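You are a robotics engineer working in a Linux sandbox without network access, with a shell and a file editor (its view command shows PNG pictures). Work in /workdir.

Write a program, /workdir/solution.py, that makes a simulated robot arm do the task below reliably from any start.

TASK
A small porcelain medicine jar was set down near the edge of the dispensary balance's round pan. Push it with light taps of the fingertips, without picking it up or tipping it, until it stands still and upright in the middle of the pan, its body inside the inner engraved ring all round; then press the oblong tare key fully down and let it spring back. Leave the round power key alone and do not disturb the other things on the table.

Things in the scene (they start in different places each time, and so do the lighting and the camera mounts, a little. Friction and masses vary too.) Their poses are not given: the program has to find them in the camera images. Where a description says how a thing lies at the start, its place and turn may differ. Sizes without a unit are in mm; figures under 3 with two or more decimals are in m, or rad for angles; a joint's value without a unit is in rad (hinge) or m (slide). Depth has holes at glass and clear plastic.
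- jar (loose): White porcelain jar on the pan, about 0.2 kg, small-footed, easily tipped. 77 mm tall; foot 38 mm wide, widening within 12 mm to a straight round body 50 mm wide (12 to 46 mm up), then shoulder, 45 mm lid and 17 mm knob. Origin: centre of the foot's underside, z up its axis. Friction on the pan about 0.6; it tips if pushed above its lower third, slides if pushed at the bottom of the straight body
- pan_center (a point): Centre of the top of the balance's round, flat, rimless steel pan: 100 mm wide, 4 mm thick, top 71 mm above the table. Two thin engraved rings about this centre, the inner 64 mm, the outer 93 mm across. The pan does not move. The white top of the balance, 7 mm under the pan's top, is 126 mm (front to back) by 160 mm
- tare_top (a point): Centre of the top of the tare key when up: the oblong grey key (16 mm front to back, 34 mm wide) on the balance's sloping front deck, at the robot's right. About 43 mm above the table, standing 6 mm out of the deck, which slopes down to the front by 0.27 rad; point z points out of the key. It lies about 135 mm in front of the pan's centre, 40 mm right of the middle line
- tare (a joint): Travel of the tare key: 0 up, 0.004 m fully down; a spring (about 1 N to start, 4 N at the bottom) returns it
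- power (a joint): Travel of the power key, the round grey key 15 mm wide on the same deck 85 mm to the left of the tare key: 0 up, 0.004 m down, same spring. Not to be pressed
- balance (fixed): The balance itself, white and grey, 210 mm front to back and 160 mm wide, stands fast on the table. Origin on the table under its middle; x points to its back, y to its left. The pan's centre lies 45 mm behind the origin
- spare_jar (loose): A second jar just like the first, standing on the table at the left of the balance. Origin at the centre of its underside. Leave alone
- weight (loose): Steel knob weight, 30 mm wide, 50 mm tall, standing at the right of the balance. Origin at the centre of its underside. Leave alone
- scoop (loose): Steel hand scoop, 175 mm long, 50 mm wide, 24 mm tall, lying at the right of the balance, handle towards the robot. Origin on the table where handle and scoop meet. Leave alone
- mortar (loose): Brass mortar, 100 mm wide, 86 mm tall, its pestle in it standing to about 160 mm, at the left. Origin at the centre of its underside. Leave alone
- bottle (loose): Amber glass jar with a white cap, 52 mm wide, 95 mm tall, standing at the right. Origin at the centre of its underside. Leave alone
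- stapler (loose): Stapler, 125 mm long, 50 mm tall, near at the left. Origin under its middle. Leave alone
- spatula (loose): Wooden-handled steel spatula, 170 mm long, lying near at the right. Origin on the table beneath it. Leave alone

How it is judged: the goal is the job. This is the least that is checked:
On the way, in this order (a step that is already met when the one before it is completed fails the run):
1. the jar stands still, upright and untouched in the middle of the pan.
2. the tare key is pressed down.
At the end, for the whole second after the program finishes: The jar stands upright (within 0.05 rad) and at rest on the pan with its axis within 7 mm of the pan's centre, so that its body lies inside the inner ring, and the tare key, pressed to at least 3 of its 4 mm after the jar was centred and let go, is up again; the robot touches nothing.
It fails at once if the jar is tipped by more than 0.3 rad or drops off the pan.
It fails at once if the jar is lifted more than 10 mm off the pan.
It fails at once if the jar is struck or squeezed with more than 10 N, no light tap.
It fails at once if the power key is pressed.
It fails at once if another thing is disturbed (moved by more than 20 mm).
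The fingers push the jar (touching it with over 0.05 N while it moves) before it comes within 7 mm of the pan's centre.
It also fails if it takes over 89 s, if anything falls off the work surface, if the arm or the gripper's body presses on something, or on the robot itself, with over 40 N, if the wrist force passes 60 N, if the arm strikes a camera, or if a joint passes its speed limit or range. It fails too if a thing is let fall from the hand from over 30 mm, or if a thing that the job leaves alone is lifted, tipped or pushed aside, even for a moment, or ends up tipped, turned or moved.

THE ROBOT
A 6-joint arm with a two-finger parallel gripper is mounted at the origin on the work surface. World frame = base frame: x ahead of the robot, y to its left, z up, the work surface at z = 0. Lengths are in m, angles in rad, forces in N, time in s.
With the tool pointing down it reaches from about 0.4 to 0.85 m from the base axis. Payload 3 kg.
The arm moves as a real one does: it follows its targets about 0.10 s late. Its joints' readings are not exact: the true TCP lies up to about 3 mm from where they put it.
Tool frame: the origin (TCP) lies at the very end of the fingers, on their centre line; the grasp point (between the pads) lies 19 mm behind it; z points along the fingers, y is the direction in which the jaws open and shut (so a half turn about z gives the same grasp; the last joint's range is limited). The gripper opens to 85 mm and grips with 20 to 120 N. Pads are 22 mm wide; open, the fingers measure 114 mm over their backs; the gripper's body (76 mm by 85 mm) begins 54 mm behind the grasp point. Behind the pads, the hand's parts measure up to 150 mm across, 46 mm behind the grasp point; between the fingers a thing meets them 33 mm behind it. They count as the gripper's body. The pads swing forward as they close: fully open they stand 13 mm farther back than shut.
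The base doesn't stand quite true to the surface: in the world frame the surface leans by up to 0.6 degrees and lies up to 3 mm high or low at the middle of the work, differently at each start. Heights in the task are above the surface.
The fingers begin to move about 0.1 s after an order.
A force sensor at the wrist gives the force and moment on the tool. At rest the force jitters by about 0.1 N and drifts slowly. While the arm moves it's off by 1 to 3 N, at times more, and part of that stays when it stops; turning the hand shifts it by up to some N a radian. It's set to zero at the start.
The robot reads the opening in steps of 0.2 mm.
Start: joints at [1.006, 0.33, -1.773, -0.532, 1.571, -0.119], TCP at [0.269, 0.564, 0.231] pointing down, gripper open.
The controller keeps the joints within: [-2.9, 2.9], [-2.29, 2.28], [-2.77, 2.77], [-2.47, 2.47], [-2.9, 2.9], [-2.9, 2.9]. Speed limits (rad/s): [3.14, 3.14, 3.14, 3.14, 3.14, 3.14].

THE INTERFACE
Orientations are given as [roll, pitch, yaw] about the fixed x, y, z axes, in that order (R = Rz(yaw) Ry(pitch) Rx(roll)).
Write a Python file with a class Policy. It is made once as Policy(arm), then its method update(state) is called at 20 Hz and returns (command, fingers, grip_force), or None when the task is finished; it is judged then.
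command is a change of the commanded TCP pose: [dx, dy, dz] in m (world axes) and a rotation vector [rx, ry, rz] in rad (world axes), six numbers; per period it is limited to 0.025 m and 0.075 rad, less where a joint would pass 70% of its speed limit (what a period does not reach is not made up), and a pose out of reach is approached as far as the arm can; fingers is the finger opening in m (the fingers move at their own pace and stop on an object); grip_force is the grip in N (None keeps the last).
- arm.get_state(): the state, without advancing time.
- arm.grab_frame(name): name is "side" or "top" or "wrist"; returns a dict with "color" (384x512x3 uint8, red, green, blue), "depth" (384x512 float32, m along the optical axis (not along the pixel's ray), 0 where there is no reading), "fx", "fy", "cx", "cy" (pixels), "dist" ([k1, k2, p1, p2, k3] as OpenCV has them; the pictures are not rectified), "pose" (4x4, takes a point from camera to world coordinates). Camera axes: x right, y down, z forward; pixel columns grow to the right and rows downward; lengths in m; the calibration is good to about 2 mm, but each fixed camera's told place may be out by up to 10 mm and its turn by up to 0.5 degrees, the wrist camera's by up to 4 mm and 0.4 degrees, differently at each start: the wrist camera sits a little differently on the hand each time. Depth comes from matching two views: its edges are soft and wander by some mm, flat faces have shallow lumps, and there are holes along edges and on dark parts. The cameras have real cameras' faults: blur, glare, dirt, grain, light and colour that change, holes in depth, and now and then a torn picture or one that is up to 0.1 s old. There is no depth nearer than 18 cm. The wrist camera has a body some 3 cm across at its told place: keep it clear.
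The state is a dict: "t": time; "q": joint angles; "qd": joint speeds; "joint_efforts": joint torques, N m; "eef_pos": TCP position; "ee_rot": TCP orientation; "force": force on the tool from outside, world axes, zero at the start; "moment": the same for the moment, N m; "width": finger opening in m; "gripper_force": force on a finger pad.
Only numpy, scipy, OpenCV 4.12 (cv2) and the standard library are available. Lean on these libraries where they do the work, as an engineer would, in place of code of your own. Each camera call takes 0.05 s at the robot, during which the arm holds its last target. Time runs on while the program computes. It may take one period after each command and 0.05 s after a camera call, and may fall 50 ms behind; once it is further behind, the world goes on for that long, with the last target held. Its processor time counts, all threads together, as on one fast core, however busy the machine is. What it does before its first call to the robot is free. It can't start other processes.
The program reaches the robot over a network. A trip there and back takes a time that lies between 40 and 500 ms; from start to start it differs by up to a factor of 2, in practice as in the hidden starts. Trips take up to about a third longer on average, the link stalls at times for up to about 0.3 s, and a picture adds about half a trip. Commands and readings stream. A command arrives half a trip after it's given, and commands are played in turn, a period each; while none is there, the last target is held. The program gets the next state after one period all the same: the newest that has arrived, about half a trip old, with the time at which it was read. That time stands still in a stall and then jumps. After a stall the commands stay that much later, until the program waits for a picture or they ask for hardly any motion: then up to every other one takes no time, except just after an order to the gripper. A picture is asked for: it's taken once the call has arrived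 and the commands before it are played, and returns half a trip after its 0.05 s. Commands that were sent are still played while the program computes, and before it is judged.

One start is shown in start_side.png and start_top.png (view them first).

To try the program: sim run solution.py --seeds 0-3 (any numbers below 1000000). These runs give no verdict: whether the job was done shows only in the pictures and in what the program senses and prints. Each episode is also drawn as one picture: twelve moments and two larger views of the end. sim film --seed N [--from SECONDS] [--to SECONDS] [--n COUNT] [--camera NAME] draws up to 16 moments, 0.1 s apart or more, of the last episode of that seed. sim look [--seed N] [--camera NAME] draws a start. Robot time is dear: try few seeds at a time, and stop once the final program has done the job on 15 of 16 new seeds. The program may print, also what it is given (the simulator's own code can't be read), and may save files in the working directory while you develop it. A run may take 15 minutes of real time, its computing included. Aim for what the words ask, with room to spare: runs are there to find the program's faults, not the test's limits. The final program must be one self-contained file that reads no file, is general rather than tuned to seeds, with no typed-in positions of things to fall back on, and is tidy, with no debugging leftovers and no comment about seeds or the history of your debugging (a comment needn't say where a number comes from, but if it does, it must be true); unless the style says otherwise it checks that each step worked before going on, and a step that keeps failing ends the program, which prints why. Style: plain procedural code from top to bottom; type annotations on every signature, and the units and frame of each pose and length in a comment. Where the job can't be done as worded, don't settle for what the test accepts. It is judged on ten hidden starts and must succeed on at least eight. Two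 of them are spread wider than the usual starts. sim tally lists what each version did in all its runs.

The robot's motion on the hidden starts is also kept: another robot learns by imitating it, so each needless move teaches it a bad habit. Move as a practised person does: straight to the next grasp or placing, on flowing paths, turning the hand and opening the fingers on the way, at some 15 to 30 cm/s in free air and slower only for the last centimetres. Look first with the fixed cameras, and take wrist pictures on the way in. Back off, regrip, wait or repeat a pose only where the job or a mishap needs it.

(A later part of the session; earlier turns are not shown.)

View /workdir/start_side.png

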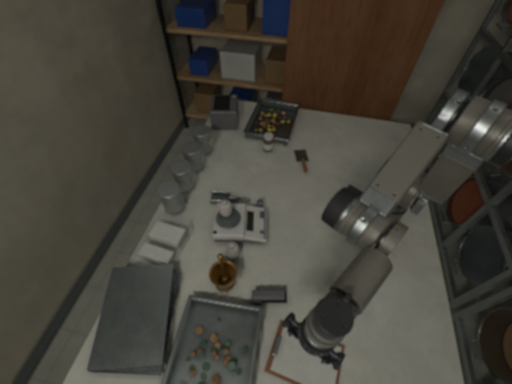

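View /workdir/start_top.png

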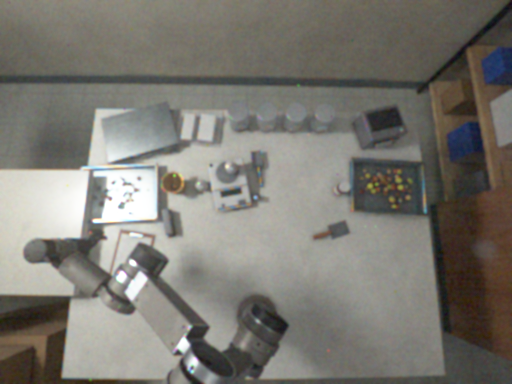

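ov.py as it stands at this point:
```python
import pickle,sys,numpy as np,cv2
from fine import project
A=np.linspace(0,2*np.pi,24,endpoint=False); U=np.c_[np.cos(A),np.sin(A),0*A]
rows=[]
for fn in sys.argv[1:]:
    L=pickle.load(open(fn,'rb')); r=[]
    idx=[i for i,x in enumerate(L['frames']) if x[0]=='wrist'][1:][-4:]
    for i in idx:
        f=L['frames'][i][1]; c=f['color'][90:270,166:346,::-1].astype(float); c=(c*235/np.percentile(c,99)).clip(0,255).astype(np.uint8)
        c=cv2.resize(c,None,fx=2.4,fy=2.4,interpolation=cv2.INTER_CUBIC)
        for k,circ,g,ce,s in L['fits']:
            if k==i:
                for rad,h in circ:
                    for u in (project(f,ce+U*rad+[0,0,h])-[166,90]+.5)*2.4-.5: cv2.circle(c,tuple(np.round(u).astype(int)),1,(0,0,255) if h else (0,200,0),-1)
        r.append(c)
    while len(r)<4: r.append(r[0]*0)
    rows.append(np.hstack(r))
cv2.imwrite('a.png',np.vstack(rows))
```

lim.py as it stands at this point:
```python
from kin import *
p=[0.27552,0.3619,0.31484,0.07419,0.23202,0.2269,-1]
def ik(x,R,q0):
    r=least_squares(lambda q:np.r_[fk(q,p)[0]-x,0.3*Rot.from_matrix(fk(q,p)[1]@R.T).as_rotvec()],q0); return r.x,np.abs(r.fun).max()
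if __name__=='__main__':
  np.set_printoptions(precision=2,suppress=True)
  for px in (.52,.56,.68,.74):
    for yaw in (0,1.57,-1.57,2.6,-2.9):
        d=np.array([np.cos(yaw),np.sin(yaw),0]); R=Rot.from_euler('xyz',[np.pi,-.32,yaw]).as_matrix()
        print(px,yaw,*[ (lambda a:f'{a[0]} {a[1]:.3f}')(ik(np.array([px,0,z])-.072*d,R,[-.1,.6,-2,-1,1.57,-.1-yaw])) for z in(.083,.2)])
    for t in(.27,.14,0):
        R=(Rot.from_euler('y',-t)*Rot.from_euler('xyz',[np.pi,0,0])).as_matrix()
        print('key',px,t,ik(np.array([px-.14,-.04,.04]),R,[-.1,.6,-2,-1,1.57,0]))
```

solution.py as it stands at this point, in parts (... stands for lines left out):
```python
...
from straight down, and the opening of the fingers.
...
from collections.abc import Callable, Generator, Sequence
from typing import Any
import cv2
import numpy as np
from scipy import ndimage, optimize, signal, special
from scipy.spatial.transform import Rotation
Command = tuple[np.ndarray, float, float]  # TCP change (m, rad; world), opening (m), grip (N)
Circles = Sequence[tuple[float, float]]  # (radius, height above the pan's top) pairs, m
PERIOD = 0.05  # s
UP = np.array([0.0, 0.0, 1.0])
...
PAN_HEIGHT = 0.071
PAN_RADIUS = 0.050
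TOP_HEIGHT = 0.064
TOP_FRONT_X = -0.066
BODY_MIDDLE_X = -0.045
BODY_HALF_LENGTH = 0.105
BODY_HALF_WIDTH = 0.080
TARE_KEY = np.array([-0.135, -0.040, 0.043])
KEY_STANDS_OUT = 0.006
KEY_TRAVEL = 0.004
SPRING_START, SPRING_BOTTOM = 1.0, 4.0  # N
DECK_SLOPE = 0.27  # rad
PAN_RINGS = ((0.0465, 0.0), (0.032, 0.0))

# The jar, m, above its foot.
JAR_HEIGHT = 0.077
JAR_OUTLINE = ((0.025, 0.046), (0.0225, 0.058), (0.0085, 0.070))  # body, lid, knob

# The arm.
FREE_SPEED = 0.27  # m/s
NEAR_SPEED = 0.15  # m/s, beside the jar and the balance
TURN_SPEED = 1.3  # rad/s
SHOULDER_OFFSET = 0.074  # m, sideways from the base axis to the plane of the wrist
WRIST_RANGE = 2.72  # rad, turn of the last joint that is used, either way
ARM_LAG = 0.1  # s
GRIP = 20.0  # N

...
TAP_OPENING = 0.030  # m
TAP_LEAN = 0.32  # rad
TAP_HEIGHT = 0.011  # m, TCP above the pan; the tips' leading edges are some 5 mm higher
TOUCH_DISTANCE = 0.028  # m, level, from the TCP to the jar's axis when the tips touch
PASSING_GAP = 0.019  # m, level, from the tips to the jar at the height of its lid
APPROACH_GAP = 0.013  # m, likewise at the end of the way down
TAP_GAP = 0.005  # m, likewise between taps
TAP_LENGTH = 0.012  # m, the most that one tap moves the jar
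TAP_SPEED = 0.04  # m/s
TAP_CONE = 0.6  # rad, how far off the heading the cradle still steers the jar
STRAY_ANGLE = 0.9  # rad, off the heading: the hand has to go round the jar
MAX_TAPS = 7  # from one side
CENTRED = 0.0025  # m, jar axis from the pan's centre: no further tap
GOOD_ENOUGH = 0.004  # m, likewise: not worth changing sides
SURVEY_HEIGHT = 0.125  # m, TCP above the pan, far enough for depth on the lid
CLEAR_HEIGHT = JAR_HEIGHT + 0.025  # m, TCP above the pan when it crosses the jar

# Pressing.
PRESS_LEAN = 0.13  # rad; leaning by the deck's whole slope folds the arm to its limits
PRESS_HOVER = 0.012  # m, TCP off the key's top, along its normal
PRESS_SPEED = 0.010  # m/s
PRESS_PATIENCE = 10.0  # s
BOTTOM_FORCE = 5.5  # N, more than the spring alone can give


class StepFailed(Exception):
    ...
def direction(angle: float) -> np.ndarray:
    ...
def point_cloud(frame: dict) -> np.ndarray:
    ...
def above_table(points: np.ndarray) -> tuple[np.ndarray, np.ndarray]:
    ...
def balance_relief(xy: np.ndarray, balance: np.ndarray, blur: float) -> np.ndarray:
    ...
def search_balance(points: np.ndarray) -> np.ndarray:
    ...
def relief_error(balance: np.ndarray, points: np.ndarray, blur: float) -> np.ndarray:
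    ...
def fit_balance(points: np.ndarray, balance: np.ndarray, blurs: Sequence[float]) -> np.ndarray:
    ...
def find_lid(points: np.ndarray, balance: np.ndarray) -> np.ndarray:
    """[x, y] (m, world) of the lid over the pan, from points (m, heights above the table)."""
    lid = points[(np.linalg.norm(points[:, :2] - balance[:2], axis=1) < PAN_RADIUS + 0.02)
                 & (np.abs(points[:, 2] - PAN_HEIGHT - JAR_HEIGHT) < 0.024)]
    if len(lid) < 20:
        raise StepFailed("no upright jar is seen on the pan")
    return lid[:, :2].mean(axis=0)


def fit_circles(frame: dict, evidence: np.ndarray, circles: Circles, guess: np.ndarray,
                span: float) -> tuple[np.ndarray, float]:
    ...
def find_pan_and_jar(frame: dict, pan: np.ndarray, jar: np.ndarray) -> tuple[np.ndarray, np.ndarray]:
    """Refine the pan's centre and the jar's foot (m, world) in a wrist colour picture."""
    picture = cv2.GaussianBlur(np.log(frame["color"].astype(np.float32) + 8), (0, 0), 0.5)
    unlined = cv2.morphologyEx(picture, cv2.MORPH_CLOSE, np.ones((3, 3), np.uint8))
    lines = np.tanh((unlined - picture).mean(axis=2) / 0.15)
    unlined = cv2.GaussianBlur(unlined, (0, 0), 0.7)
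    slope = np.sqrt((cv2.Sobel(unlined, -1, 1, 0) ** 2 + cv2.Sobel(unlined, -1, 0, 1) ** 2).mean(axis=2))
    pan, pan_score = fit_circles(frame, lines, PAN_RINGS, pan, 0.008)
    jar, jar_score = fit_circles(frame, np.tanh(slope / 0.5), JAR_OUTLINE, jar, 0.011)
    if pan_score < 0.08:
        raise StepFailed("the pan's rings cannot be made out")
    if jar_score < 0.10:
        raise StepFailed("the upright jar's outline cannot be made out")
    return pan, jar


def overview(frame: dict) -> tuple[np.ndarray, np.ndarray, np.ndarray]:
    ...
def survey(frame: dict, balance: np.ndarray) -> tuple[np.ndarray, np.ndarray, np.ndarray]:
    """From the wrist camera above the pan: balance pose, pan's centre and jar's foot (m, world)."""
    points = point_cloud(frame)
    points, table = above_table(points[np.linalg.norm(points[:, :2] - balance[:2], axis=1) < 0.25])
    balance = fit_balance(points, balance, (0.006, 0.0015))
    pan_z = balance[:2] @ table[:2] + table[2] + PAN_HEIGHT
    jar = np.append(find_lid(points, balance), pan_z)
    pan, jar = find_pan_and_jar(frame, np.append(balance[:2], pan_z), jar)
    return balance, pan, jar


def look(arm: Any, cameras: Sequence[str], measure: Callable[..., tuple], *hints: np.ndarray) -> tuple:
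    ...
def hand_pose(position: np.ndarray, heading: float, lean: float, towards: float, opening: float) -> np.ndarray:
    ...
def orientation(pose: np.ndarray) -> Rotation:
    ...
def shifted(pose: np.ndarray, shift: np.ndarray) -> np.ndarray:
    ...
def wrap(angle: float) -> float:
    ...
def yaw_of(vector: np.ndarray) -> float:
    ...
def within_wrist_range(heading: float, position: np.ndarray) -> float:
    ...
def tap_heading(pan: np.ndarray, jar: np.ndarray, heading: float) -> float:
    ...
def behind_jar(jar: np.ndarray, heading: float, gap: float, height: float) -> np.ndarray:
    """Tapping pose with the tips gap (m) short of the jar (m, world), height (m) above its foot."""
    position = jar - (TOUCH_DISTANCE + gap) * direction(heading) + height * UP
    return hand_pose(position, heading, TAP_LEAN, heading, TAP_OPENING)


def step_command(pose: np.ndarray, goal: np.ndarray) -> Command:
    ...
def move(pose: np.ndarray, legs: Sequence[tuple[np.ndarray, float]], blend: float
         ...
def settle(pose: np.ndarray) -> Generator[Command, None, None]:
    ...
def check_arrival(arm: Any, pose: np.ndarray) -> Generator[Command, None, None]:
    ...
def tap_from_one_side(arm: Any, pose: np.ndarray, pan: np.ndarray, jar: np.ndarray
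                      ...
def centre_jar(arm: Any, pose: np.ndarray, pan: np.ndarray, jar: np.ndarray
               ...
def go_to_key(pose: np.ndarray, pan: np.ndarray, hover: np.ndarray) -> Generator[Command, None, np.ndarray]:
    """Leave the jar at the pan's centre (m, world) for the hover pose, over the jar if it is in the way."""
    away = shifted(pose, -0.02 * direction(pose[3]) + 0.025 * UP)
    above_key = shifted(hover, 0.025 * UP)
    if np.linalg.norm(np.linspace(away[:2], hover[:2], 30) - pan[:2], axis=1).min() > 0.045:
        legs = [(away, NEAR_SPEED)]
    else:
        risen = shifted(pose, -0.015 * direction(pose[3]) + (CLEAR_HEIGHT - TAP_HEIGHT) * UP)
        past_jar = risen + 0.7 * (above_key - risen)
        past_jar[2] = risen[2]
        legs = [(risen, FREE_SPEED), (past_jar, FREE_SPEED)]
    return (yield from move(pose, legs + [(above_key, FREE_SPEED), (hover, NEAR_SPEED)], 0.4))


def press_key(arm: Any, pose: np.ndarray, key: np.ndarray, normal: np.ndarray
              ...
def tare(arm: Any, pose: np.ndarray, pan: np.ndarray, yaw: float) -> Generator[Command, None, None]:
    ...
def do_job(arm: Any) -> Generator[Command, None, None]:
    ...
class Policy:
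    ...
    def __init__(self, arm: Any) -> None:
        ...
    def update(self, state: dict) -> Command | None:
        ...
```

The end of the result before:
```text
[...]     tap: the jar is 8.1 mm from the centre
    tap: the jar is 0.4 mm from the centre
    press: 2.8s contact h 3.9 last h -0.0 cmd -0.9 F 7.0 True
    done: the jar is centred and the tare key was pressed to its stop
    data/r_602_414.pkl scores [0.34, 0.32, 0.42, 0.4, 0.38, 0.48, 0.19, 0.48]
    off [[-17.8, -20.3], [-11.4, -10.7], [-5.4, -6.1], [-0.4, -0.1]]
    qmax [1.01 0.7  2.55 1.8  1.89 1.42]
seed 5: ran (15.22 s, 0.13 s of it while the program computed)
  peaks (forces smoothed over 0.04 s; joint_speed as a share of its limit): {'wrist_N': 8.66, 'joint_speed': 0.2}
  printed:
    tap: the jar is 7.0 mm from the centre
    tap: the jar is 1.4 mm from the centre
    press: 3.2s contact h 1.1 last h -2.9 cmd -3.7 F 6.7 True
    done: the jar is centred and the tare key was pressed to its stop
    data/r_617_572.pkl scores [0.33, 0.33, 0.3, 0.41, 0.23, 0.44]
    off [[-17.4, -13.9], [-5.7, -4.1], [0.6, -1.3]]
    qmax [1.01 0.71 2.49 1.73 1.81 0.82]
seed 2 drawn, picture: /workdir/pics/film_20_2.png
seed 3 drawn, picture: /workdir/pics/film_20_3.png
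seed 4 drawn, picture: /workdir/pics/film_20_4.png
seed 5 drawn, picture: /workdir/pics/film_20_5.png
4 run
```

```bash
cd /workdir; sed -i 's/^PRESS_HOVER = 0.012/PRESS_HOVER = 0.011/' solution.py; cat solution.py wrap.py > dev.py; mkdir -p old; mv data/r_* old/; sim run dev.py --seeds 6-10; python ov.py data/r_*
```

View /workdir/a.png

```text
seed 6: ran (17.1 s, 0.13 s of it while the program computed)
  peaks (forces smoothed over 0.04 s; joint_speed as a share of its limit): {'wrist_N': 11.68, 'joint_speed': 0.55}
  printed:
    tap: the jar is 11.4 mm from the centre
    tap: the jar is 0.7 mm from the centre
    press: 3.4s contact h 0.0 last h -3.5 cmd -4.4 F 6.2 True
    done: the jar is centred and the tare key was pressed to its stop
    data/r_583_513.pkl scores [0.37, 0.16, 0.5, 0.29, 0.26, 0.34]
    off [[20.1, 1.2], [11.1, 2.7], [0.3, -0.6]]
    qmax [1.01 0.68 2.54 1.74 1.65 2.81]
seed 7: ran (17.13 s, 0.17 s of it while the program computed)
  peaks (forces smoothed over 0.04 s; joint_speed as a share of its limit): {'wrist_N': 7.58, 'joint_speed': 0.3}
  printed:
    tap: the jar is 18.5 mm from the centre
    tap: the jar is 10.8 mm from the centre
    tap: the jar is 0.2 mm from the centre
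    press: 3.8s contact h 0.7 last h -3.4 cmd -4.1 F 5.6 True
    done: the jar is centred and the tare key was pressed to its stop
    data/r_672_485.pkl scores [0.3, 0.34, 0.36, 0.42, 0.39, 0.42, 0.15, 0.42]
    off [[-6.4, 25.2], [-3.8, 18.1], [-1.4, 10.7], [0.0, -0.2]]
    qmax [1.01 0.74 2.34 1.6  1.58 1.39]
seed 8: ran (16.77 s, 0.16 s of it while the program computed)
  peaks (forces smoothed over 0.04 s; joint_speed as a share of its limit): {'wrist_N': 12.46, 'joint_speed': 0.66}
  printed:
    tap: the jar is 12.1 mm from the centre
    tap: the jar is 6.6 mm from the centre
    tap: the jar is 1.1 mm from the centre
    press: 3.2s contact h 0.5 last h -3.5 cmd -4.4 F 7.3 True
    done: the jar is centred and the tare key was pressed to its stop
    data/r_563_617.pkl scores [0.44, 0.3, 0.42, 0.33, 0.41, 0.35, 0.35, 0.37]
    off [[16.6, -13.4], [8.1, -9.0], [4.4, -5.0], [0.1, -1.1]]
    qmax [1.01 0.74 2.63 1.91 1.77 2.55]
seed 9: ran (14.67 s, 0.14 s of it while the program computed)
  peaks (forces smoothed over 0.04 s; joint_speed as a share of its limit): {'wrist_N': 8.82, 'joint_speed': 0.18}
  printed:
    tap: the jar is 9.7 mm from the centre
    tap: the jar is 2.3 mm from the centre
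    press: 3.0s contact h 3.1 last h -0.8 cmd -1.5 F 6.9 True
    done: the jar is centred and the tare key was pressed to its stop
    data/r_653_487.pkl scores [0.41, 0.33, 0.46, 0.45, 0.25, 0.45]
    off [[-19.0, 7.9], [-9.0, 3.7], [0.9, 2.1]]
    qmax [1.01 0.79 2.33 1.69 1.64 0.43]
seed 10: ran (18.09 s, 0.13 s of it while the program computed)
  peaks (forces smoothed over 0.04 s; joint_speed as a share of its limit): {'wrist_N': 13.93, 'joint_speed': 0.19}
  printed:
    tap: the jar is 17.3 mm from the centre
    tap: the jar is 11.6 mm from the centre
    tap: the jar is 0.6 mm from the centre
    press: 3.0s contact h 5.1 last h 1.3 cmd 0.4 F 7.1 True
    done: the jar is centred and the tare key was pressed to its stop
    data/r_627_417.pkl scores [0.41, 0.31, 0.47, 0.48, 0.47, 0.45, 0.27, 0.44]
    off [[-16.7, 18.6], [-9.7, 14.3], [-4.1, 10.9], [0.2, -0.6]]
    qmax [1.01 0.75 2.47 1.72 1.59 0.72]
seed 6 drawn, picture: /workdir/pics/film_25_6.png
seed 7 drawn, picture: /workdir/pics/film_25_7.png
seed 8 drawn, picture: /workdir/pics/film_25_8.png
seed 9 drawn, picture: /workdir/pics/film_25_9.png
seed 10 drawn, picture: /workdir/pics/film_25_10.png
5 run
```

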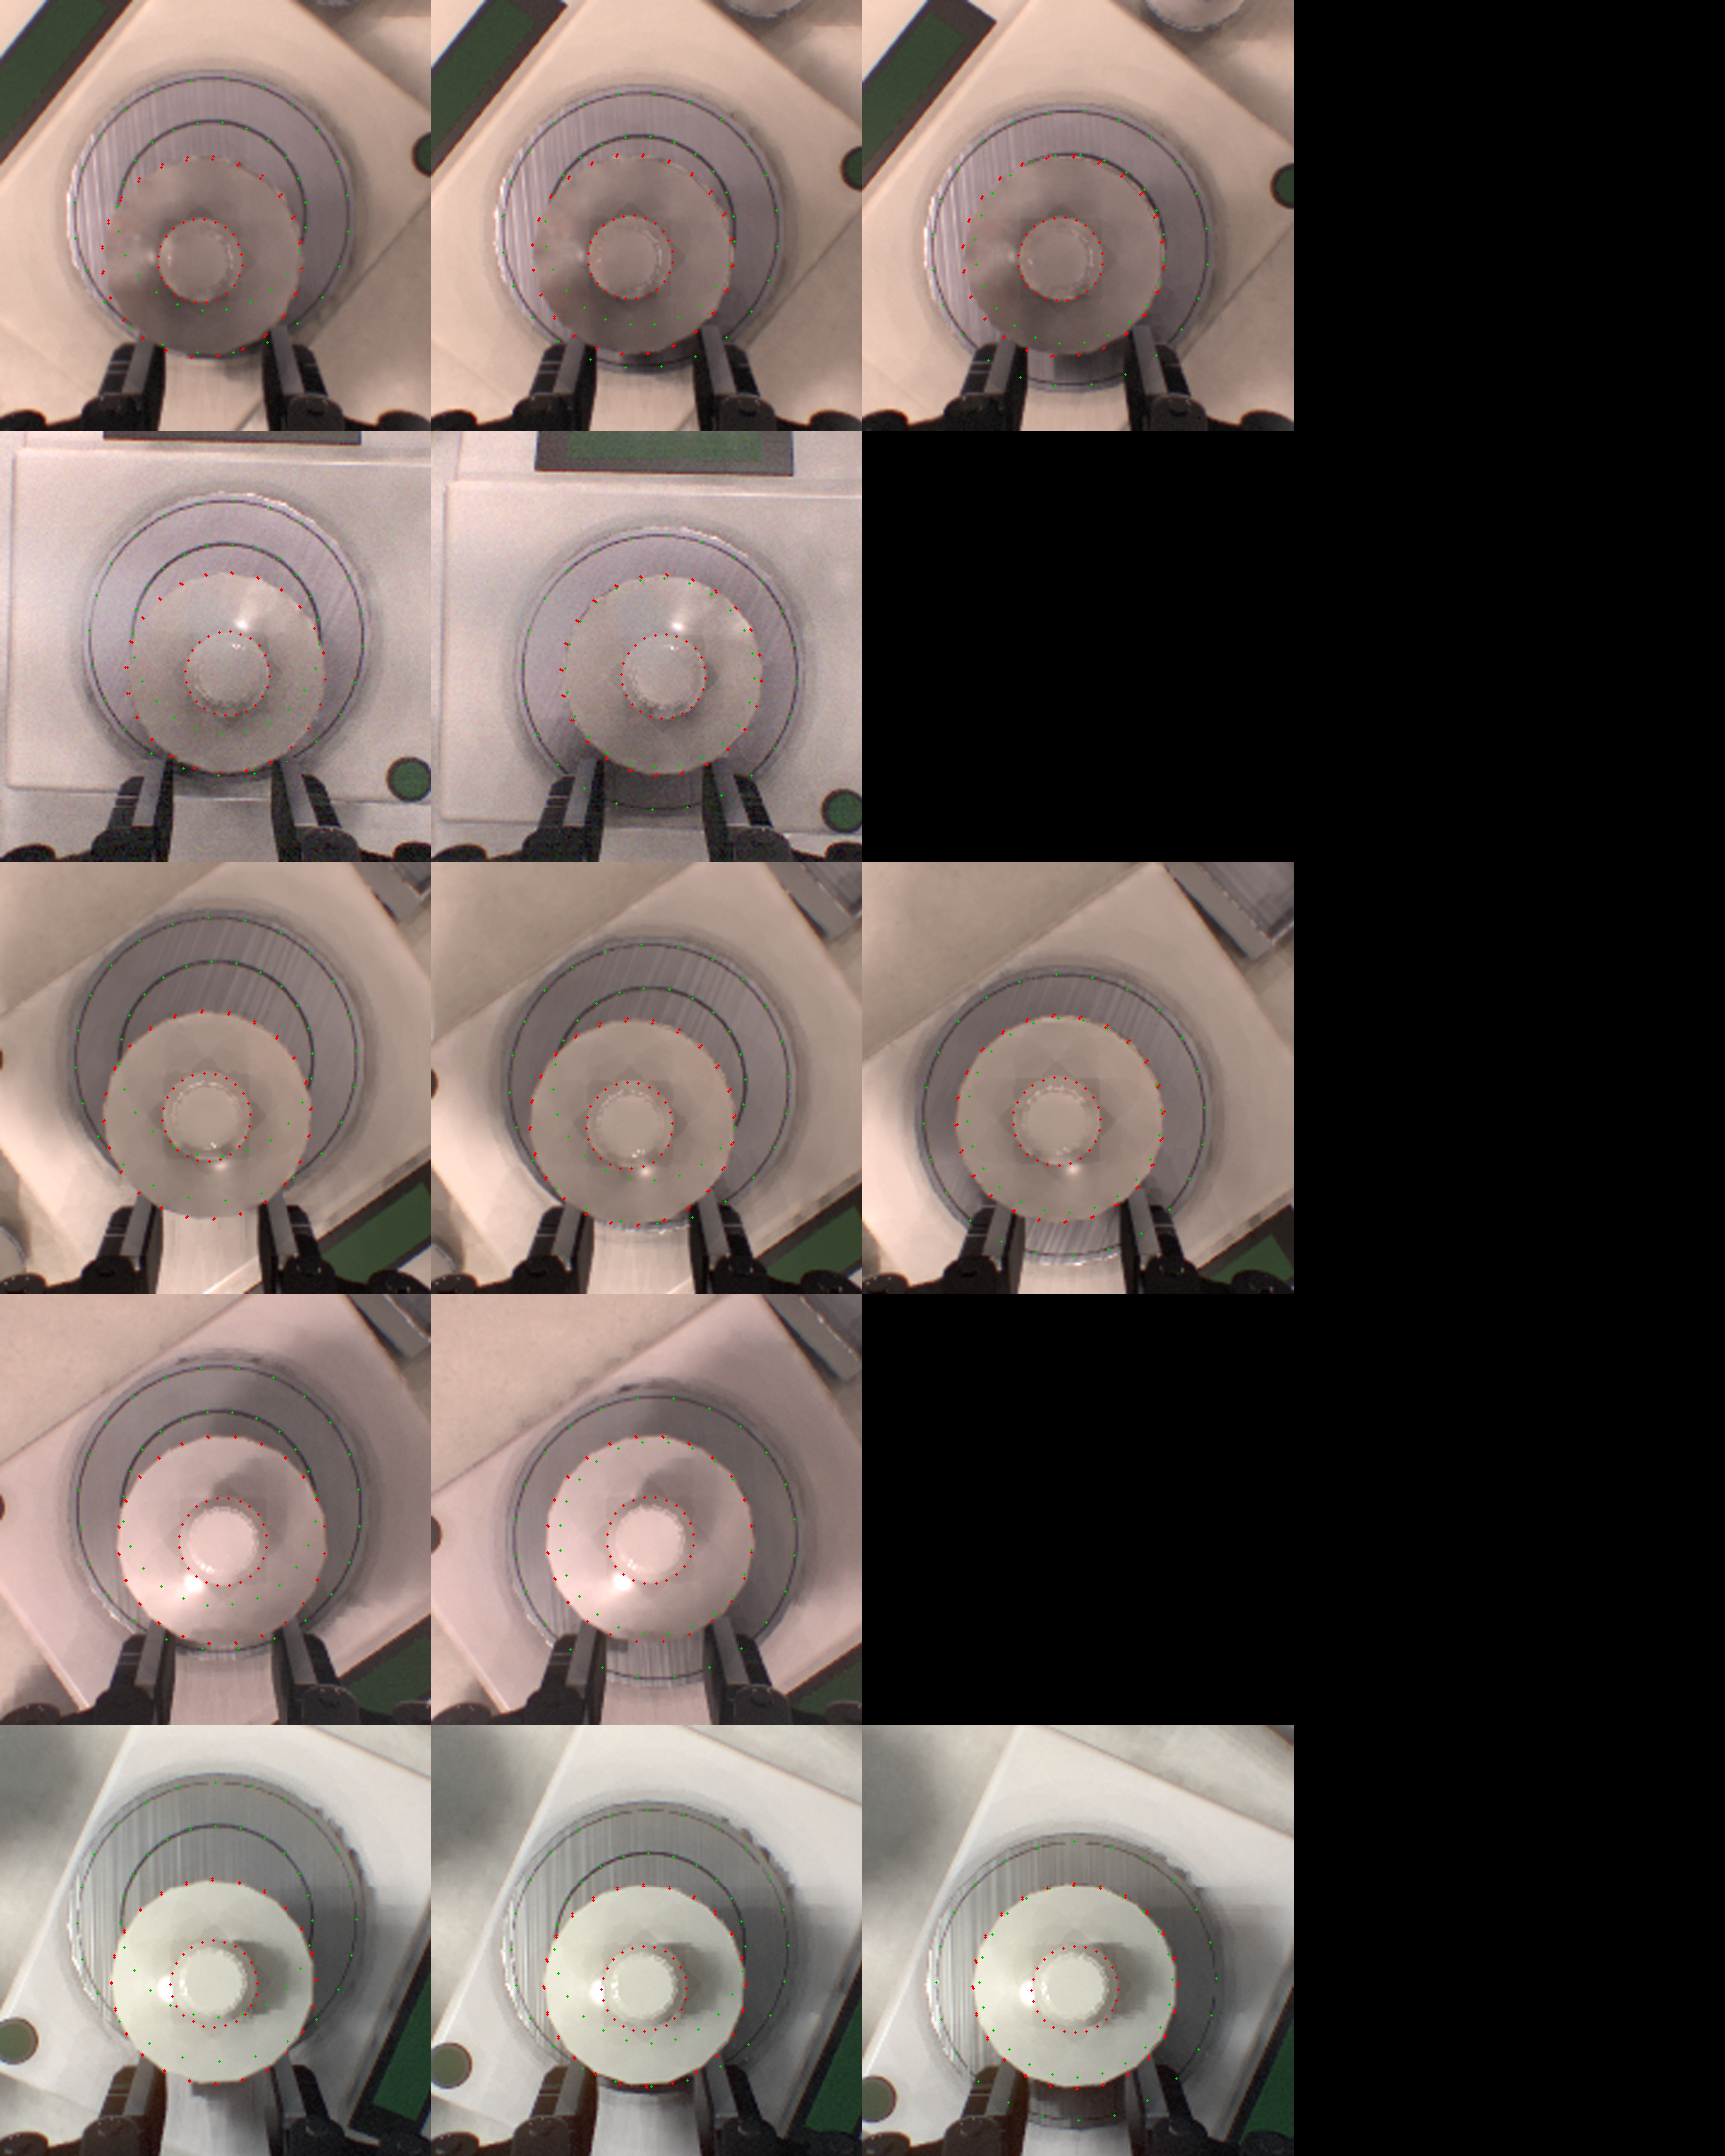

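```bash
cd /workdir; mv data/r_* old/; cat > st.py <<'E'
import pickle,glob,numpy as np,cv2,solution as S
np.set_printoptions(precision=2,suppress=True,linewidth=200)
for fn in ('old/r_563_617.pkl','old/r_583_513.pkl'):
    L=pickle.load(open(fn,'rb')); qd=np.array([t[0]['qd'] for t in L['tr']]); i=np.abs(qd).max(1).argmax()
    print(fn); 
    for s,r in L['tr'][max(0,i-14):i+6:2]: print('  %.2f'%s['t'],s['qd'],s['eef_pos'],'cmd rot',r[0][3:]*20)
rng=np.random.default_rng(0); sc=[]; fc=S.fit_circles
def f2(*a):
    r=fc(*a); sc.append(r[1]); return r
S.fit_circles=f2
res={}
for fn in sorted(glob.glob('old/r_*')):
    L=pickle.load(open(fn,'rb')); F=L['fits']
    f=L['frames'][1][1]; b,_,j0=S.overview(L['frames'][0][1]); P=S.point_cloud(f); P,t=S.above_table(P[np.linalg.norm(P[:,:2]-b[:2],axis=1)<.25]); b2=S.fit_balance(P,b,(.006,.0015))
    lid=P[(np.linalg.norm(P[:,:2]-b2[:2],axis=1)<.07)&(abs(P[:,2]-.148)<.024),:2]; m=cv2.moments(cv2.convexHull((lid*1000).astype(np.float32)))
    print(fn,'pan',(b2[:2]-F[0][3][:2])*1e3,'mean',(lid.mean(0)-F[1][3][:2])*1e3,'hull',np.array([m['m10'],m['m01']])/m['m00']-F[1][3][:2]*1e3,'dir err %.2f'%S.wrap(S.yaw_of(b[:2]-j0[:2])-S.yaw_of(F[0][3]-F[1][3])))
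    for a,c in zip(F[2::2],F[3::2]):
        f=L['frames'][a[0]][1]; im=f['color'].astype(np.float32)
        for name,x in dict(plain=im,blur=cv2.GaussianBlur(im,(0,0),1.0),noise=im*.5+rng.normal(0,3,im.shape),haze=im*.5+70,both=cv2.GaussianBlur(im,(0,0),.7)*.6+rng.normal(0,2,im.shape)).items():
            g=dict(f,color=x.clip(0,255).astype(np.uint8)); sc.clear()
            try: p,j=S.find_pan_and_jar(g,a[2],c[2]); e=np.linalg.norm(j-p-c[3]+a[3])*1e3
            except S.StepFailed: e=np.nan
            res.setdefault(name,[]).append([e,*sc])
for k,v in res.items():
    v=np.array(v); print(k,len(v),'rejected',np.isnan(v[:,0]).sum(),'worst',np.sort(v[~np.isnan(v[:,0]),0])[-4:],'min scores',v[:,1:].min(0))
E
python st.py
```

```text
old/r_563_617.pkl
  10.88 [-0.04 -0.71 -1.42 -1.28 -0.23  0.  ] [0.55 0.08 0.17] cmd rot [-0.13 -0.28 -0.01]
  10.94 [-0.04 -0.68 -1.43 -1.33 -0.24 -0.  ] [0.53 0.08 0.17] cmd rot [-0.11 -0.25 -0.01]
  11.02 [-0.04 -0.54 -1.35 -1.38 -0.22  0.  ] [0.52 0.07 0.17] cmd rot [-0.07 -0.14 -0.01]
  11.02 [-0.04 -0.54 -1.35 -1.38 -0.22  0.  ] [0.52 0.07 0.17] cmd rot [-0.02 -0.03 -0.  ]
  11.25 [-0.03  0.53 -0.88 -1.73 -0.12  0.  ] [0.47 0.06 0.14] cmd rot [0. 0. 0.]
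  11.37 [-0.    0.06 -0.08 -0.17 -0.02  0.  ] [0.47 0.06 0.13] cmd rot [0. 0. 0.]
  11.46 [-0.01  0.42 -0.38 -0.95 -0.05 -0.  ] [0.47 0.06 0.13] cmd rot [0. 0. 0.]
  11.57 [-0.03  1.16 -0.67 -2.07 -0.09 -0.02] [0.46 0.06 0.11] cmd rot [0. 0. 0.]
  11.68 [-0.02  1.18 -0.37 -1.7  -0.06 -0.02] [0.45 0.05 0.09] cmd rot [0. 0. 0.]
  11.77 [-0.01  0.91 -0.13 -1.1  -0.02 -0.01] [0.44 0.05 0.07] cmd rot [0. 0. 0.]
old/r_583_513.pkl
  10.73 [-0.25 -0.75 -1.38 -1.17  0.14 -0.3 ] [0.6  0.02 0.17] cmd rot [ 0.09 -0.29  0.  ]
  10.82 [-0.24 -0.56 -1.11 -1.    0.12 -0.26] [0.58 0.   0.18] cmd rot [ 0.09 -0.29  0.  ]
  10.93 [-0.35 -0.65 -1.38 -1.3   0.21 -0.38] [ 0.56 -0.01  0.17] cmd rot [ 0.08 -0.25  0.  ]
  11.03 [-0.39 -0.54 -1.31 -1.32  0.24 -0.4 ] [ 0.54 -0.02  0.17] cmd rot [ 0.05 -0.14  0.  ]
  11.15 [-0.34 -0.11 -1.08 -1.39  0.22 -0.34] [ 0.52 -0.03  0.17] cmd rot [ 0.01 -0.03  0.  ]
  11.23 [-0.29  0.18 -0.91 -1.5   0.19 -0.29] [ 0.51 -0.04  0.16] cmd rot [0. 0. 0.]
  11.34 [-0.26  0.59 -0.78 -1.63  0.18 -0.26] [ 0.49 -0.05  0.14] cmd rot [0. 0. 0.]
  11.45 [-0.27  0.83 -0.65 -1.71  0.18 -0.25] [ 0.48 -0.05  0.12] cmd rot [0. 0. 0.]
  11.53 [-0.22  0.91 -0.47 -1.55  0.15 -0.2 ] [ 0.48 -0.06  0.1 ] cmd rot [0. 0. 0.]
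  11.59 [-0.16  0.86 -0.31 -1.29  0.11 -0.14] [ 0.47 -0.06  0.09] cmd rot [0. 0. 0.]
old/r_563_617.pkl pan [-1.5 -0.6] mean [0.2 0.3] hull [0.16 0.85] dir err -0.07
old/r_583_513.pkl pan [-1.5 -0.4] mean [ 0.5 -0.4] hull [ 0.34 -0.25] dir err 0.11
old/r_586_533.pkl pan [-1.6  1.4] mean [1.2 0.1] hull [ 0.59 -0.53] dir err 0.02
old/r_602_414.pkl pan [-1.6  0.5] mean [-0.4 -0.6] hull [ 0.4  -0.19] dir err 0.06
old/r_606_672.pkl pan [-1.3 -0.2] mean [ 1.  -0.2] hull [ 0.78 -0.01] dir err -0.11
old/r_617_572.pkl pan [-0.9 -0.1] mean [ 0.  -0.7] hull [ 0.71 -0.04] dir err -0.04
old/r_627_417.pkl pan [-0.9  0.5] mean [ 0.3 -0.7] hull [ 0.4  -0.64] dir err 0.09
old/r_630_406.pkl pan [0.8 0.3] mean [-0.7 -0.5] hull [-0.41 -0.61] dir err -0.08
old/r_653_487.pkl pan [-1.1 -0.4] mean [ 0.1 -0.6] hull [-0.06 -0.72] dir err -0.09
old/r_666_352.pkl pan [0.1 0.1] mean [-1.4 -1.1] hull [-0.82 -0.75] dir err -0.21
old/r_672_485.pkl pan [-1.3  0.1] mean [-0.4 -0.4] hull [ 0.06 -0.67] dir err 0.11
plain 32 rejected 0 worst [0. 0. 0. 0.] min scores [0.15 0.29]
blur 32 rejected 3 worst [0.3  0.57 0.58 1.  ] min scores [0.05 0.24]
noise 32 rejected 1 worst [0.2  0.28 0.3  0.36] min scores [0.07 0.24]
haze 32 rejected 3 worst [0.28 0.3  0.5  0.5 ] min scores [0.06 0.18]
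both 32 rejected 3 worst [0.28 0.28 0.28 0.45] min scores [0.05 0.24]
```

```bash
cd /workdir; python - <<'E'
s=open('solution.py').read()
def rep(a,b):
    global s
    assert s.count(a)==1,a
    s=s.replace(a,b)
rep('''    return lid[:, :2].mean(axis=0)
''','''    # The middle of the outline, unlike the mean of the points, is not swayed by holes in the depth.
    outline = cv2.moments(cv2.convexHull(lid[:, :2].astype(np.float32)))
    return np.array([outline["m10"], outline["m01"]]) / outline["m00"]
''')
rep('''    jar = np.append(find_lid(points, balance), pan_z)
    pan, jar = find_pan_and_jar(frame, np.append(balance[:2], pan_z), jar)
    return balance, pan, jar
''','''    return balance, np.append(balance[:2], pan_z), np.append(find_lid(points, balance), pan_z)
''')
rep("pan_score < 0.08","pan_score < 0.045")
rep("(past_jar, FREE_SPEED)","(past_jar, INWARD_SPEED)")
rep("(above_key, FREE_SPEED)","(above_key, INWARD_SPEED)")
rep("NEAR_SPEED = 0.15","INWARD_SPEED = 0.20  # m/s, towards the key, where the folded arm's joints have to turn fast\nNEAR_SPEED = 0.15")
open('solution.py','w').write(s)
E
python st.py | tail -16
cat > sweep.py <<'E'
from lim import *
import solution as S
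np.set_printoptions(precision=2,suppress=True)
def follow(gen,x,R,q):
    Q=[];X=[];err=0
    try:
        while True:
            c=next(gen)[0]; x=x+c[:3]; R=Rot.from_rotvec(c[3:]).as_matrix()@R; q,e=ik(x,R,q); Q.append(q); X.append(x); err=max(err,e); assert np.linalg.norm(c[3:])<.075 and np.linalg.norm(c[:3])<.025
    except StopIteration as s: return s.value,x,R,q,np.array(Q),np.array(X),err
for pan,yaw in (([.54,0,.071],0),([.55,.22,.071],.5),([.55,-.2,.071],-.5),([.70,.2,.071],-.4),([.70,-.2,.071],.4)):
  pan=np.array(pan)
  for a in (0,1.2,-1.6,2.3,3.0,-3.0):
    q=np.array([1.006,.33,-1.773,-.532,1.571,-.119]); x,R=fk(q,p); pose=S.hand_pose(x,1.125,0,0,.085)
    jar=pan-.03*S.direction(a); h=S.tap_heading(pan,jar,S.yaw_of(pan))
    def g():
        po=yield from S.move(pose,[(S.behind_jar(jar,h,.019,.125),.27)],.7)
        po=yield from S.move(po,[(S.behind_jar(jar,h,.019,.089),.15),(S.behind_jar(jar,h,.013,.011),.15),(S.behind_jar(pan,h,.005,.011),.1)],.35)
        return po
    po,x,R,q,Q1,_,e1=follow(g(),x,R,q)
    T=Rot.from_euler('z',yaw); key=pan+T.apply(S.TARE_KEY-.071*S.UP); n=T.apply([-.267,0,.964])
    hv=S.hand_pose(key+.011*n,S.within_wrist_range(po[3],key),.13,yaw,0)
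    _,x,R,q,Q2,X,e2=follow(S.go_to_key(po,pan,hv),x,R,q)
    Q=np.vstack([Q1,Q2]); low=X[X[:,2]<.155]
    print(pan[:2],a,'q',np.abs(Q).max(0)[2:],'qd %.2f %.2f'%(np.abs(np.diff(Q1,axis=0)).max()*20,np.abs(np.diff(Q2,axis=0)).max()*20),'err %.4f'%max(e1,e2),'top %.3f'%X[:,2].max(),'clear %.3f'%np.linalg.norm(low[6:,:2]-pan[:2],axis=1).min())
E
python sweep.py
```

```text
old/r_563_617.pkl pan [-1.5 -0.6] mean [0.2 0.3] hull [0.16 0.85] dir err -0.02
old/r_583_513.pkl pan [-1.5 -0.4] mean [ 0.5 -0.4] hull [ 0.34 -0.25] dir err 0.10
old/r_586_533.pkl pan [-1.6  1.4] mean [1.2 0.1] hull [ 0.59 -0.53] dir err -0.05
old/r_602_414.pkl pan [-1.6  0.5] mean [-0.4 -0.6] hull [ 0.4  -0.19] dir err 0.12
old/r_606_672.pkl pan [-1.3 -0.2] mean [ 1.  -0.2] hull [ 0.78 -0.01] dir err -0.03
old/r_617_572.pkl pan [-0.9 -0.1] mean [ 0.  -0.7] hull [ 0.71 -0.04] dir err -0.01
old/r_627_417.pkl pan [-0.9  0.5] mean [ 0.3 -0.7] hull [ 0.4  -0.64] dir err 0.03
old/r_630_406.pkl pan [0.8 0.3] mean [-0.7 -0.5] hull [-0.41 -0.61] dir err -0.02
old/r_653_487.pkl pan [-1.1 -0.4] mean [ 0.1 -0.6] hull [-0.06 -0.72] dir err -0.11
old/r_666_352.pkl pan [0.1 0.1] mean [-1.4 -1.1] hull [-0.82 -0.75] dir err -0.12
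old/r_672_485.pkl pan [-1.3  0.1] mean [-0.4 -0.4] hull [ 0.06 -0.67] dir err 0.04
plain 32 rejected 0 worst [0. 0. 0. 0.] min scores [0.15 0.29]
blur 32 rejected 0 worst [0.57 0.58 0.64 1.  ] min scores [0.05 0.24]
noise 32 rejected 0 worst [0.28 0.3  0.36 0.4 ] min scores [0.07 0.24]
haze 32 rejected 0 worst [0.28 0.3  0.5  0.5 ] min scores [0.06 0.18]
both 32 rejected 0 worst [0.28 0.28 0.45 0.57] min scores [0.05 0.24]
[0.54 0.  ] 0 q [2.75 2.15 1.63 0.3 ] qd 0.94 0.66 err 0.0000 top 0.102 clear 0.048
[0.54 0.  ] 1.2 q [2.75 2.02 1.89 1.63] qd 0.71 1.29 err 0.0000 top 0.103 clear 0.047
[0.54 0.  ] -1.6 q [2.75 2.02 1.61 1.74] qd 0.89 1.51 err 0.0000 top 0.173 clear 0.040
[0.54 0.  ] 2.3 q [2.75 2.02 1.75 2.61] qd 1.05 2.02 err 0.0000 top 0.173 clear 0.040
[0.54 0.  ] 3.0 q [2.75 2.02 1.71 2.81] qd 1.14 2.08 err 0.0000 top 0.173 clear 0.041
[0.54 0.  ] -3.0 q [2.75 2.02 1.61 2.82] qd 1.03 1.89 err 0.0000 top 0.173 clear 0.040
[0.55 0.22] 0 q [2.56 1.88 1.62 0.32] qd 0.71 0.46 err 0.0000 top 0.103 clear 0.047
[0.55 0.22] 1.2 q [2.56 1.75 1.87 1.17] qd 0.62 0.59 err 0.0000 top 0.102 clear 0.047
[0.55 0.22] -1.6 q [2.56 1.75 1.62 2.1 ] qd 1.05 1.24 err 0.0000 top 0.173 clear 0.040
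[0.55 0.22] 2.3 q [2.56 1.75 1.83 2.27] qd 1.15 1.48 err 0.0000 top 0.103 clear 0.046
[0.55 0.22] 3.0 q [2.56 1.75 1.69 2.82] qd 1.47 1.58 err 0.0000 top 0.173 clear 0.040
[0.55 0.22] -3.0 q [2.56 1.75 1.69 2.81] qd 1.51 1.58 err 0.0000 top 0.173 clear 0.040
[ 0.55 -0.2 ] 0 q [2.67 1.85 1.76 0.6 ] qd 0.74 0.53 err 0.0000 top 0.102 clear 0.048
[ 0.55 -0.2 ] 1.2 q [2.63 1.85 1.88 1.94] qd 0.75 1.32 err 0.0000 top 0.103 clear 0.046
[ 0.55 -0.2 ] -1.6 q [2.63 1.85 1.58 1.36] qd 0.60 0.70 err 0.0000 top 0.103 clear 0.046
[ 0.55 -0.2 ] 2.3 q [2.63 1.85 1.71 2.82] qd 0.97 1.73 err 0.0000 top 0.173 clear 0.041
[ 0.55 -0.2 ] 3.0 q [2.63 1.85 1.63 2.82] qd 1.03 1.60 err 0.0000 top 0.173 clear 0.040
[ 0.55 -0.2 ] -3.0 q [2.63 1.85 1.61 2.67] qd 1.02 1.56 err 0.0000 top 0.173 clear 0.040
[0.7 0.2] 0 q [2.09 1.53 1.57 0.27] qd 0.44 0.40 err 0.0000 top 0.102 clear 0.048
[0.7 0.2] 1.2 q [2.09 1.32 1.87 1.2 ] qd 0.53 0.51 err 0.0000 top 0.103 clear 0.046
[0.7 0.2] -1.6 q [2.09 1.33 1.57 1.98] qd 1.04 1.13 err 0.0000 top 0.103 clear 0.046
[0.7 0.2] 2.3 q [2.09 1.32 1.82 2.31] qd 0.99 1.24 err 0.0000 top 0.173 clear 0.040
[0.7 0.2] 3.0 q [2.09 1.32 1.69 2.8 ] qd 1.48 1.73 err 0.0000 top 0.173 clear 0.041
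[0.7 0.2] -3.0 q [2.09 1.32 1.69 2.79] qd 1.50 1.73 err 0.0000 top 0.173 clear 0.041
[ 0.7 -0.2] 0 q [2.42 1.5  1.72 0.61] qd 0.58 0.58 err 0.0000 top 0.103 clear 0.047
[ 0.7 -0.2] 1.2 q [2.33 1.13 1.89 1.81] qd 0.79 0.81 err 0.0000 top 0.102 clear 0.047
[ 0.7 -0.2] -1.6 q [2.03 1.13 1.68 1.41] qd 0.59 0.61 err 0.0000 top 0.173 clear 0.041
[ 0.7 -0.2] 2.3 q [2.11 1.13 1.71 2.78] qd 1.50 1.60 err 0.0000 top 0.103 clear 0.046
[ 0.7 -0.2] 3.0 q [1.99 1.16 1.68 2.8 ] qd 2.68 1.69 err 0.0005 top 0.173 clear 0.040
[ 0.7 -0.2] -3.0 q [1.97 1.14 1.68 2.73] qd 1.53 1.54 err 0.0000 top 0.173 clear 0.040
```

```bash
cd /workdir; python - <<'E'
s=open('solution.py').read()
def rep(a,b):
    global s
    assert s.count(a)==1,a
    s=s.replace(a,b)
rep('''    return hand_pose(position, heading, TAP_LEAN, heading, TAP_OPENING)''','''    lean = np.interp(height, [TAP_HEIGHT, SURVEY_HEIGHT], [TAP_LEAN, TAP_LEAN / 2])  # spares reach higher up
    return hand_pose(position, heading, lean, heading, TAP_OPENING)''')
rep("-0.02 * direction(pose[3]) + 0.025 * UP","-0.035 * direction(pose[3]) + 0.02 * UP")
rep(".min() > 0.045",".min() > 0.06")
rep("legs = [(away, NEAR_SPEED)]","legs = [(away, INWARD_SPEED)]")
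open('solution.py','w').write(s)
E
cat > clr.py <<'E'
import numpy as np, solution as S
from scipy.spatial.transform import Rotation as Rot
def pts(w):
    o=[]
    for sg in(1,-1):
        for hx,y0,y1,z0,z1 in((.011,w/2,w/2+.008,0,.038),(.0135,w/2+.006,w/2+.022,.018,.06),(.02,.008,.06,.05,.09)):
            o.append(np.stack(np.meshgrid(np.linspace(-hx,hx,5),sg*np.linspace(y0,y1,6),-np.linspace(z0,z1,10)),-1).reshape(-1,3))
    o.append(np.stack(np.meshgrid(np.linspace(-.038,.038,9),np.linspace(-.042,.042,9),[-.073]),-1).reshape(-1,3))
    return np.vstack(o)
def clear(x,R,w,jar):
    P=R.apply(pts(w))+x-jar; r=np.hypot(P[:,0],P[:,1])
    return min(np.hypot(np.maximum(r-a,0),np.maximum(P[:,2]-h,0)).min() for a,h in((.025,.05),(.0225,.064),(.0085,.077)))
pan=np.array([.6,0,.071]); key=pan+S.TARE_KEY-.071*S.UP
for a in np.arange(-3,3.1,.3):
    h=S.tap_heading(pan,pan-.03*S.direction(a),0); po=S.behind_jar(pan,h,.005,.011); x=po[:3].copy(); R=S.orientation(po)
    hv=S.hand_pose(key+.011*np.array([-.267,0,.964]),S.within_wrist_range(h,key),.13,0,0); C=[];Z=[]
    for c,w,_ in S.go_to_key(po,pan,hv):
        x=x+c[:3];R=Rot.from_rotvec(c[3:])*R; C.append(clear(x,R,w,pan)*1e3);Z.append(x[2])
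    print('%.1f first %.1f min after 0.2s %.1f top %.3f  %.1fs'%(a,C[0],min(C[4:]),max(Z),len(C)/20))
po=S.behind_jar(pan,0,.019,.125);x=po[:3].copy(); R=S.orientation(po);C=[]
for c,w,_ in S.move(po,[(S.behind_jar(pan,0,.019,.089),.15),(S.behind_jar(pan,0,.013,.011),.15),(S.behind_jar(pan,0,0,.011),.04)],.35):
    x=x+c[:3];R=Rot.from_rotvec(c[3:])*R; C.append((round((x[2]-.071)*1e3),round(clear(x,R,w,pan)*1e3)))
print(C)
E
python clr.py; python sweep.py | grep -E "0.7 -0.2|0.54"
```

```text
-3.0 first 2.1 min after 0.2s 5.1 top 0.173  2.2s
-2.7 first 2.1 min after 0.2s 5.1 top 0.173  2.2s
-2.4 first 2.1 min after 0.2s 5.1 top 0.173  2.1s
-2.1 first 2.1 min after 0.2s 5.1 top 0.173  2.1s
-1.8 first 2.1 min after 0.2s 5.1 top 0.173  2.1s
-1.5 first 2.1 min after 0.2s 5.1 top 0.173  2.0s
-1.2 first 2.2 min after 0.2s 12.2 top 0.099  1.6s
-0.9 first 2.2 min after 0.2s 12.2 top 0.099  1.5s
-0.6 first 2.2 min after 0.2s 12.2 top 0.098  1.4s
-0.3 first 2.2 min after 0.2s 12.2 top 0.098  1.3s
-0.0 first 2.2 min after 0.2s 12.2 top 0.098  1.2s
0.3 first 2.2 min after 0.2s 12.2 top 0.098  1.2s
0.6 first 2.2 min after 0.2s 12.2 top 0.098  1.2s
0.9 first 2.2 min after 0.2s 12.2 top 0.098  1.3s
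1.2 first 2.2 min after 0.2s 12.2 top 0.098  1.4s
1.5 first 2.2 min after 0.2s 12.2 top 0.099  1.5s
1.8 first 2.2 min after 0.2s 12.2 top 0.099  1.6s
2.1 first 2.1 min after 0.2s 5.1 top 0.173  2.0s
2.4 first 2.1 min after 0.2s 5.1 top 0.173  2.1s
2.7 first 2.1 min after 0.2s 5.1 top 0.173  2.1s
3.0 first 2.1 min after 0.2s 5.1 top 0.173  2.1s
[(125, 58), (124, 57), (121, 55), (116, 51), (110, 47), (103, 42), (96, 37), (89, 32), (82, 26), (75, 21), (68, 17), (61, 15), (54, 13), (46, 11), (39, 11), (32, 10), (25, 10), (19, 9), (15, 8), (12, 7), (11, 6), (11, 4), (11, 3), (11, 1), (11, 0), (11, 0), (11, 0), (11, 0), (11, 0)]
[0.54 0.  ] 0 q [2.75 2.14 1.63 0.3 ] qd 1.42 0.65 err 0.0000 top 0.098 clear 0.058
[0.54 0.  ] 1.2 q [2.75 2.02 1.89 1.61] qd 0.67 1.34 err 0.0000 top 0.098 clear 0.057
[0.54 0.  ] -1.6 q [2.75 2.02 1.61 1.73] qd 0.89 1.51 err 0.0000 top 0.173 clear 0.040
[0.54 0.  ] 2.3 q [2.75 2.02 1.75 2.6 ] qd 1.02 2.02 err 0.0000 top 0.173 clear 0.040
[0.54 0.  ] 3.0 q [2.75 2.02 1.68 2.81] qd 1.11 2.08 err 0.0000 top 0.173 clear 0.041
[0.54 0.  ] -3.0 q [2.75 2.02 1.61 2.81] qd 1.00 1.89 err 0.0000 top 0.173 clear 0.040
[0.7 0.2] 0 q [2.09 1.53 1.57 0.27] qd 0.83 0.54 err 0.0000 top 0.098 clear 0.058
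[ 0.7 -0.2] 0 q [2.33 1.49 1.71 0.61] qd 0.81 0.71 err 0.0000 top 0.098 clear 0.057
[ 0.7 -0.2] 1.2 q [2.28 1.13 1.89 1.81] qd 0.74 0.88 err 0.0000 top 0.098 clear 0.057
[ 0.7 -0.2] -1.6 q [2.07 1.13 1.68 1.4 ] qd 0.60 0.61 err 0.0000 top 0.173 clear 0.041
[ 0.7 -0.2] 2.3 q [2.12 1.13 1.69 2.77] qd 1.06 1.68 err 0.0000 top 0.099 clear 0.056
[ 0.7 -0.2] 3.0 q [2.03 1.14 1.68 2.8 ] qd 1.07 1.69 err 0.0000 top 0.173 clear 0.040
[ 0.7 -0.2] -3.0 q [2.02 1.14 1.68 2.72] qd 1.03 1.54 err 0.0000 top 0.173 clear 0.040
```

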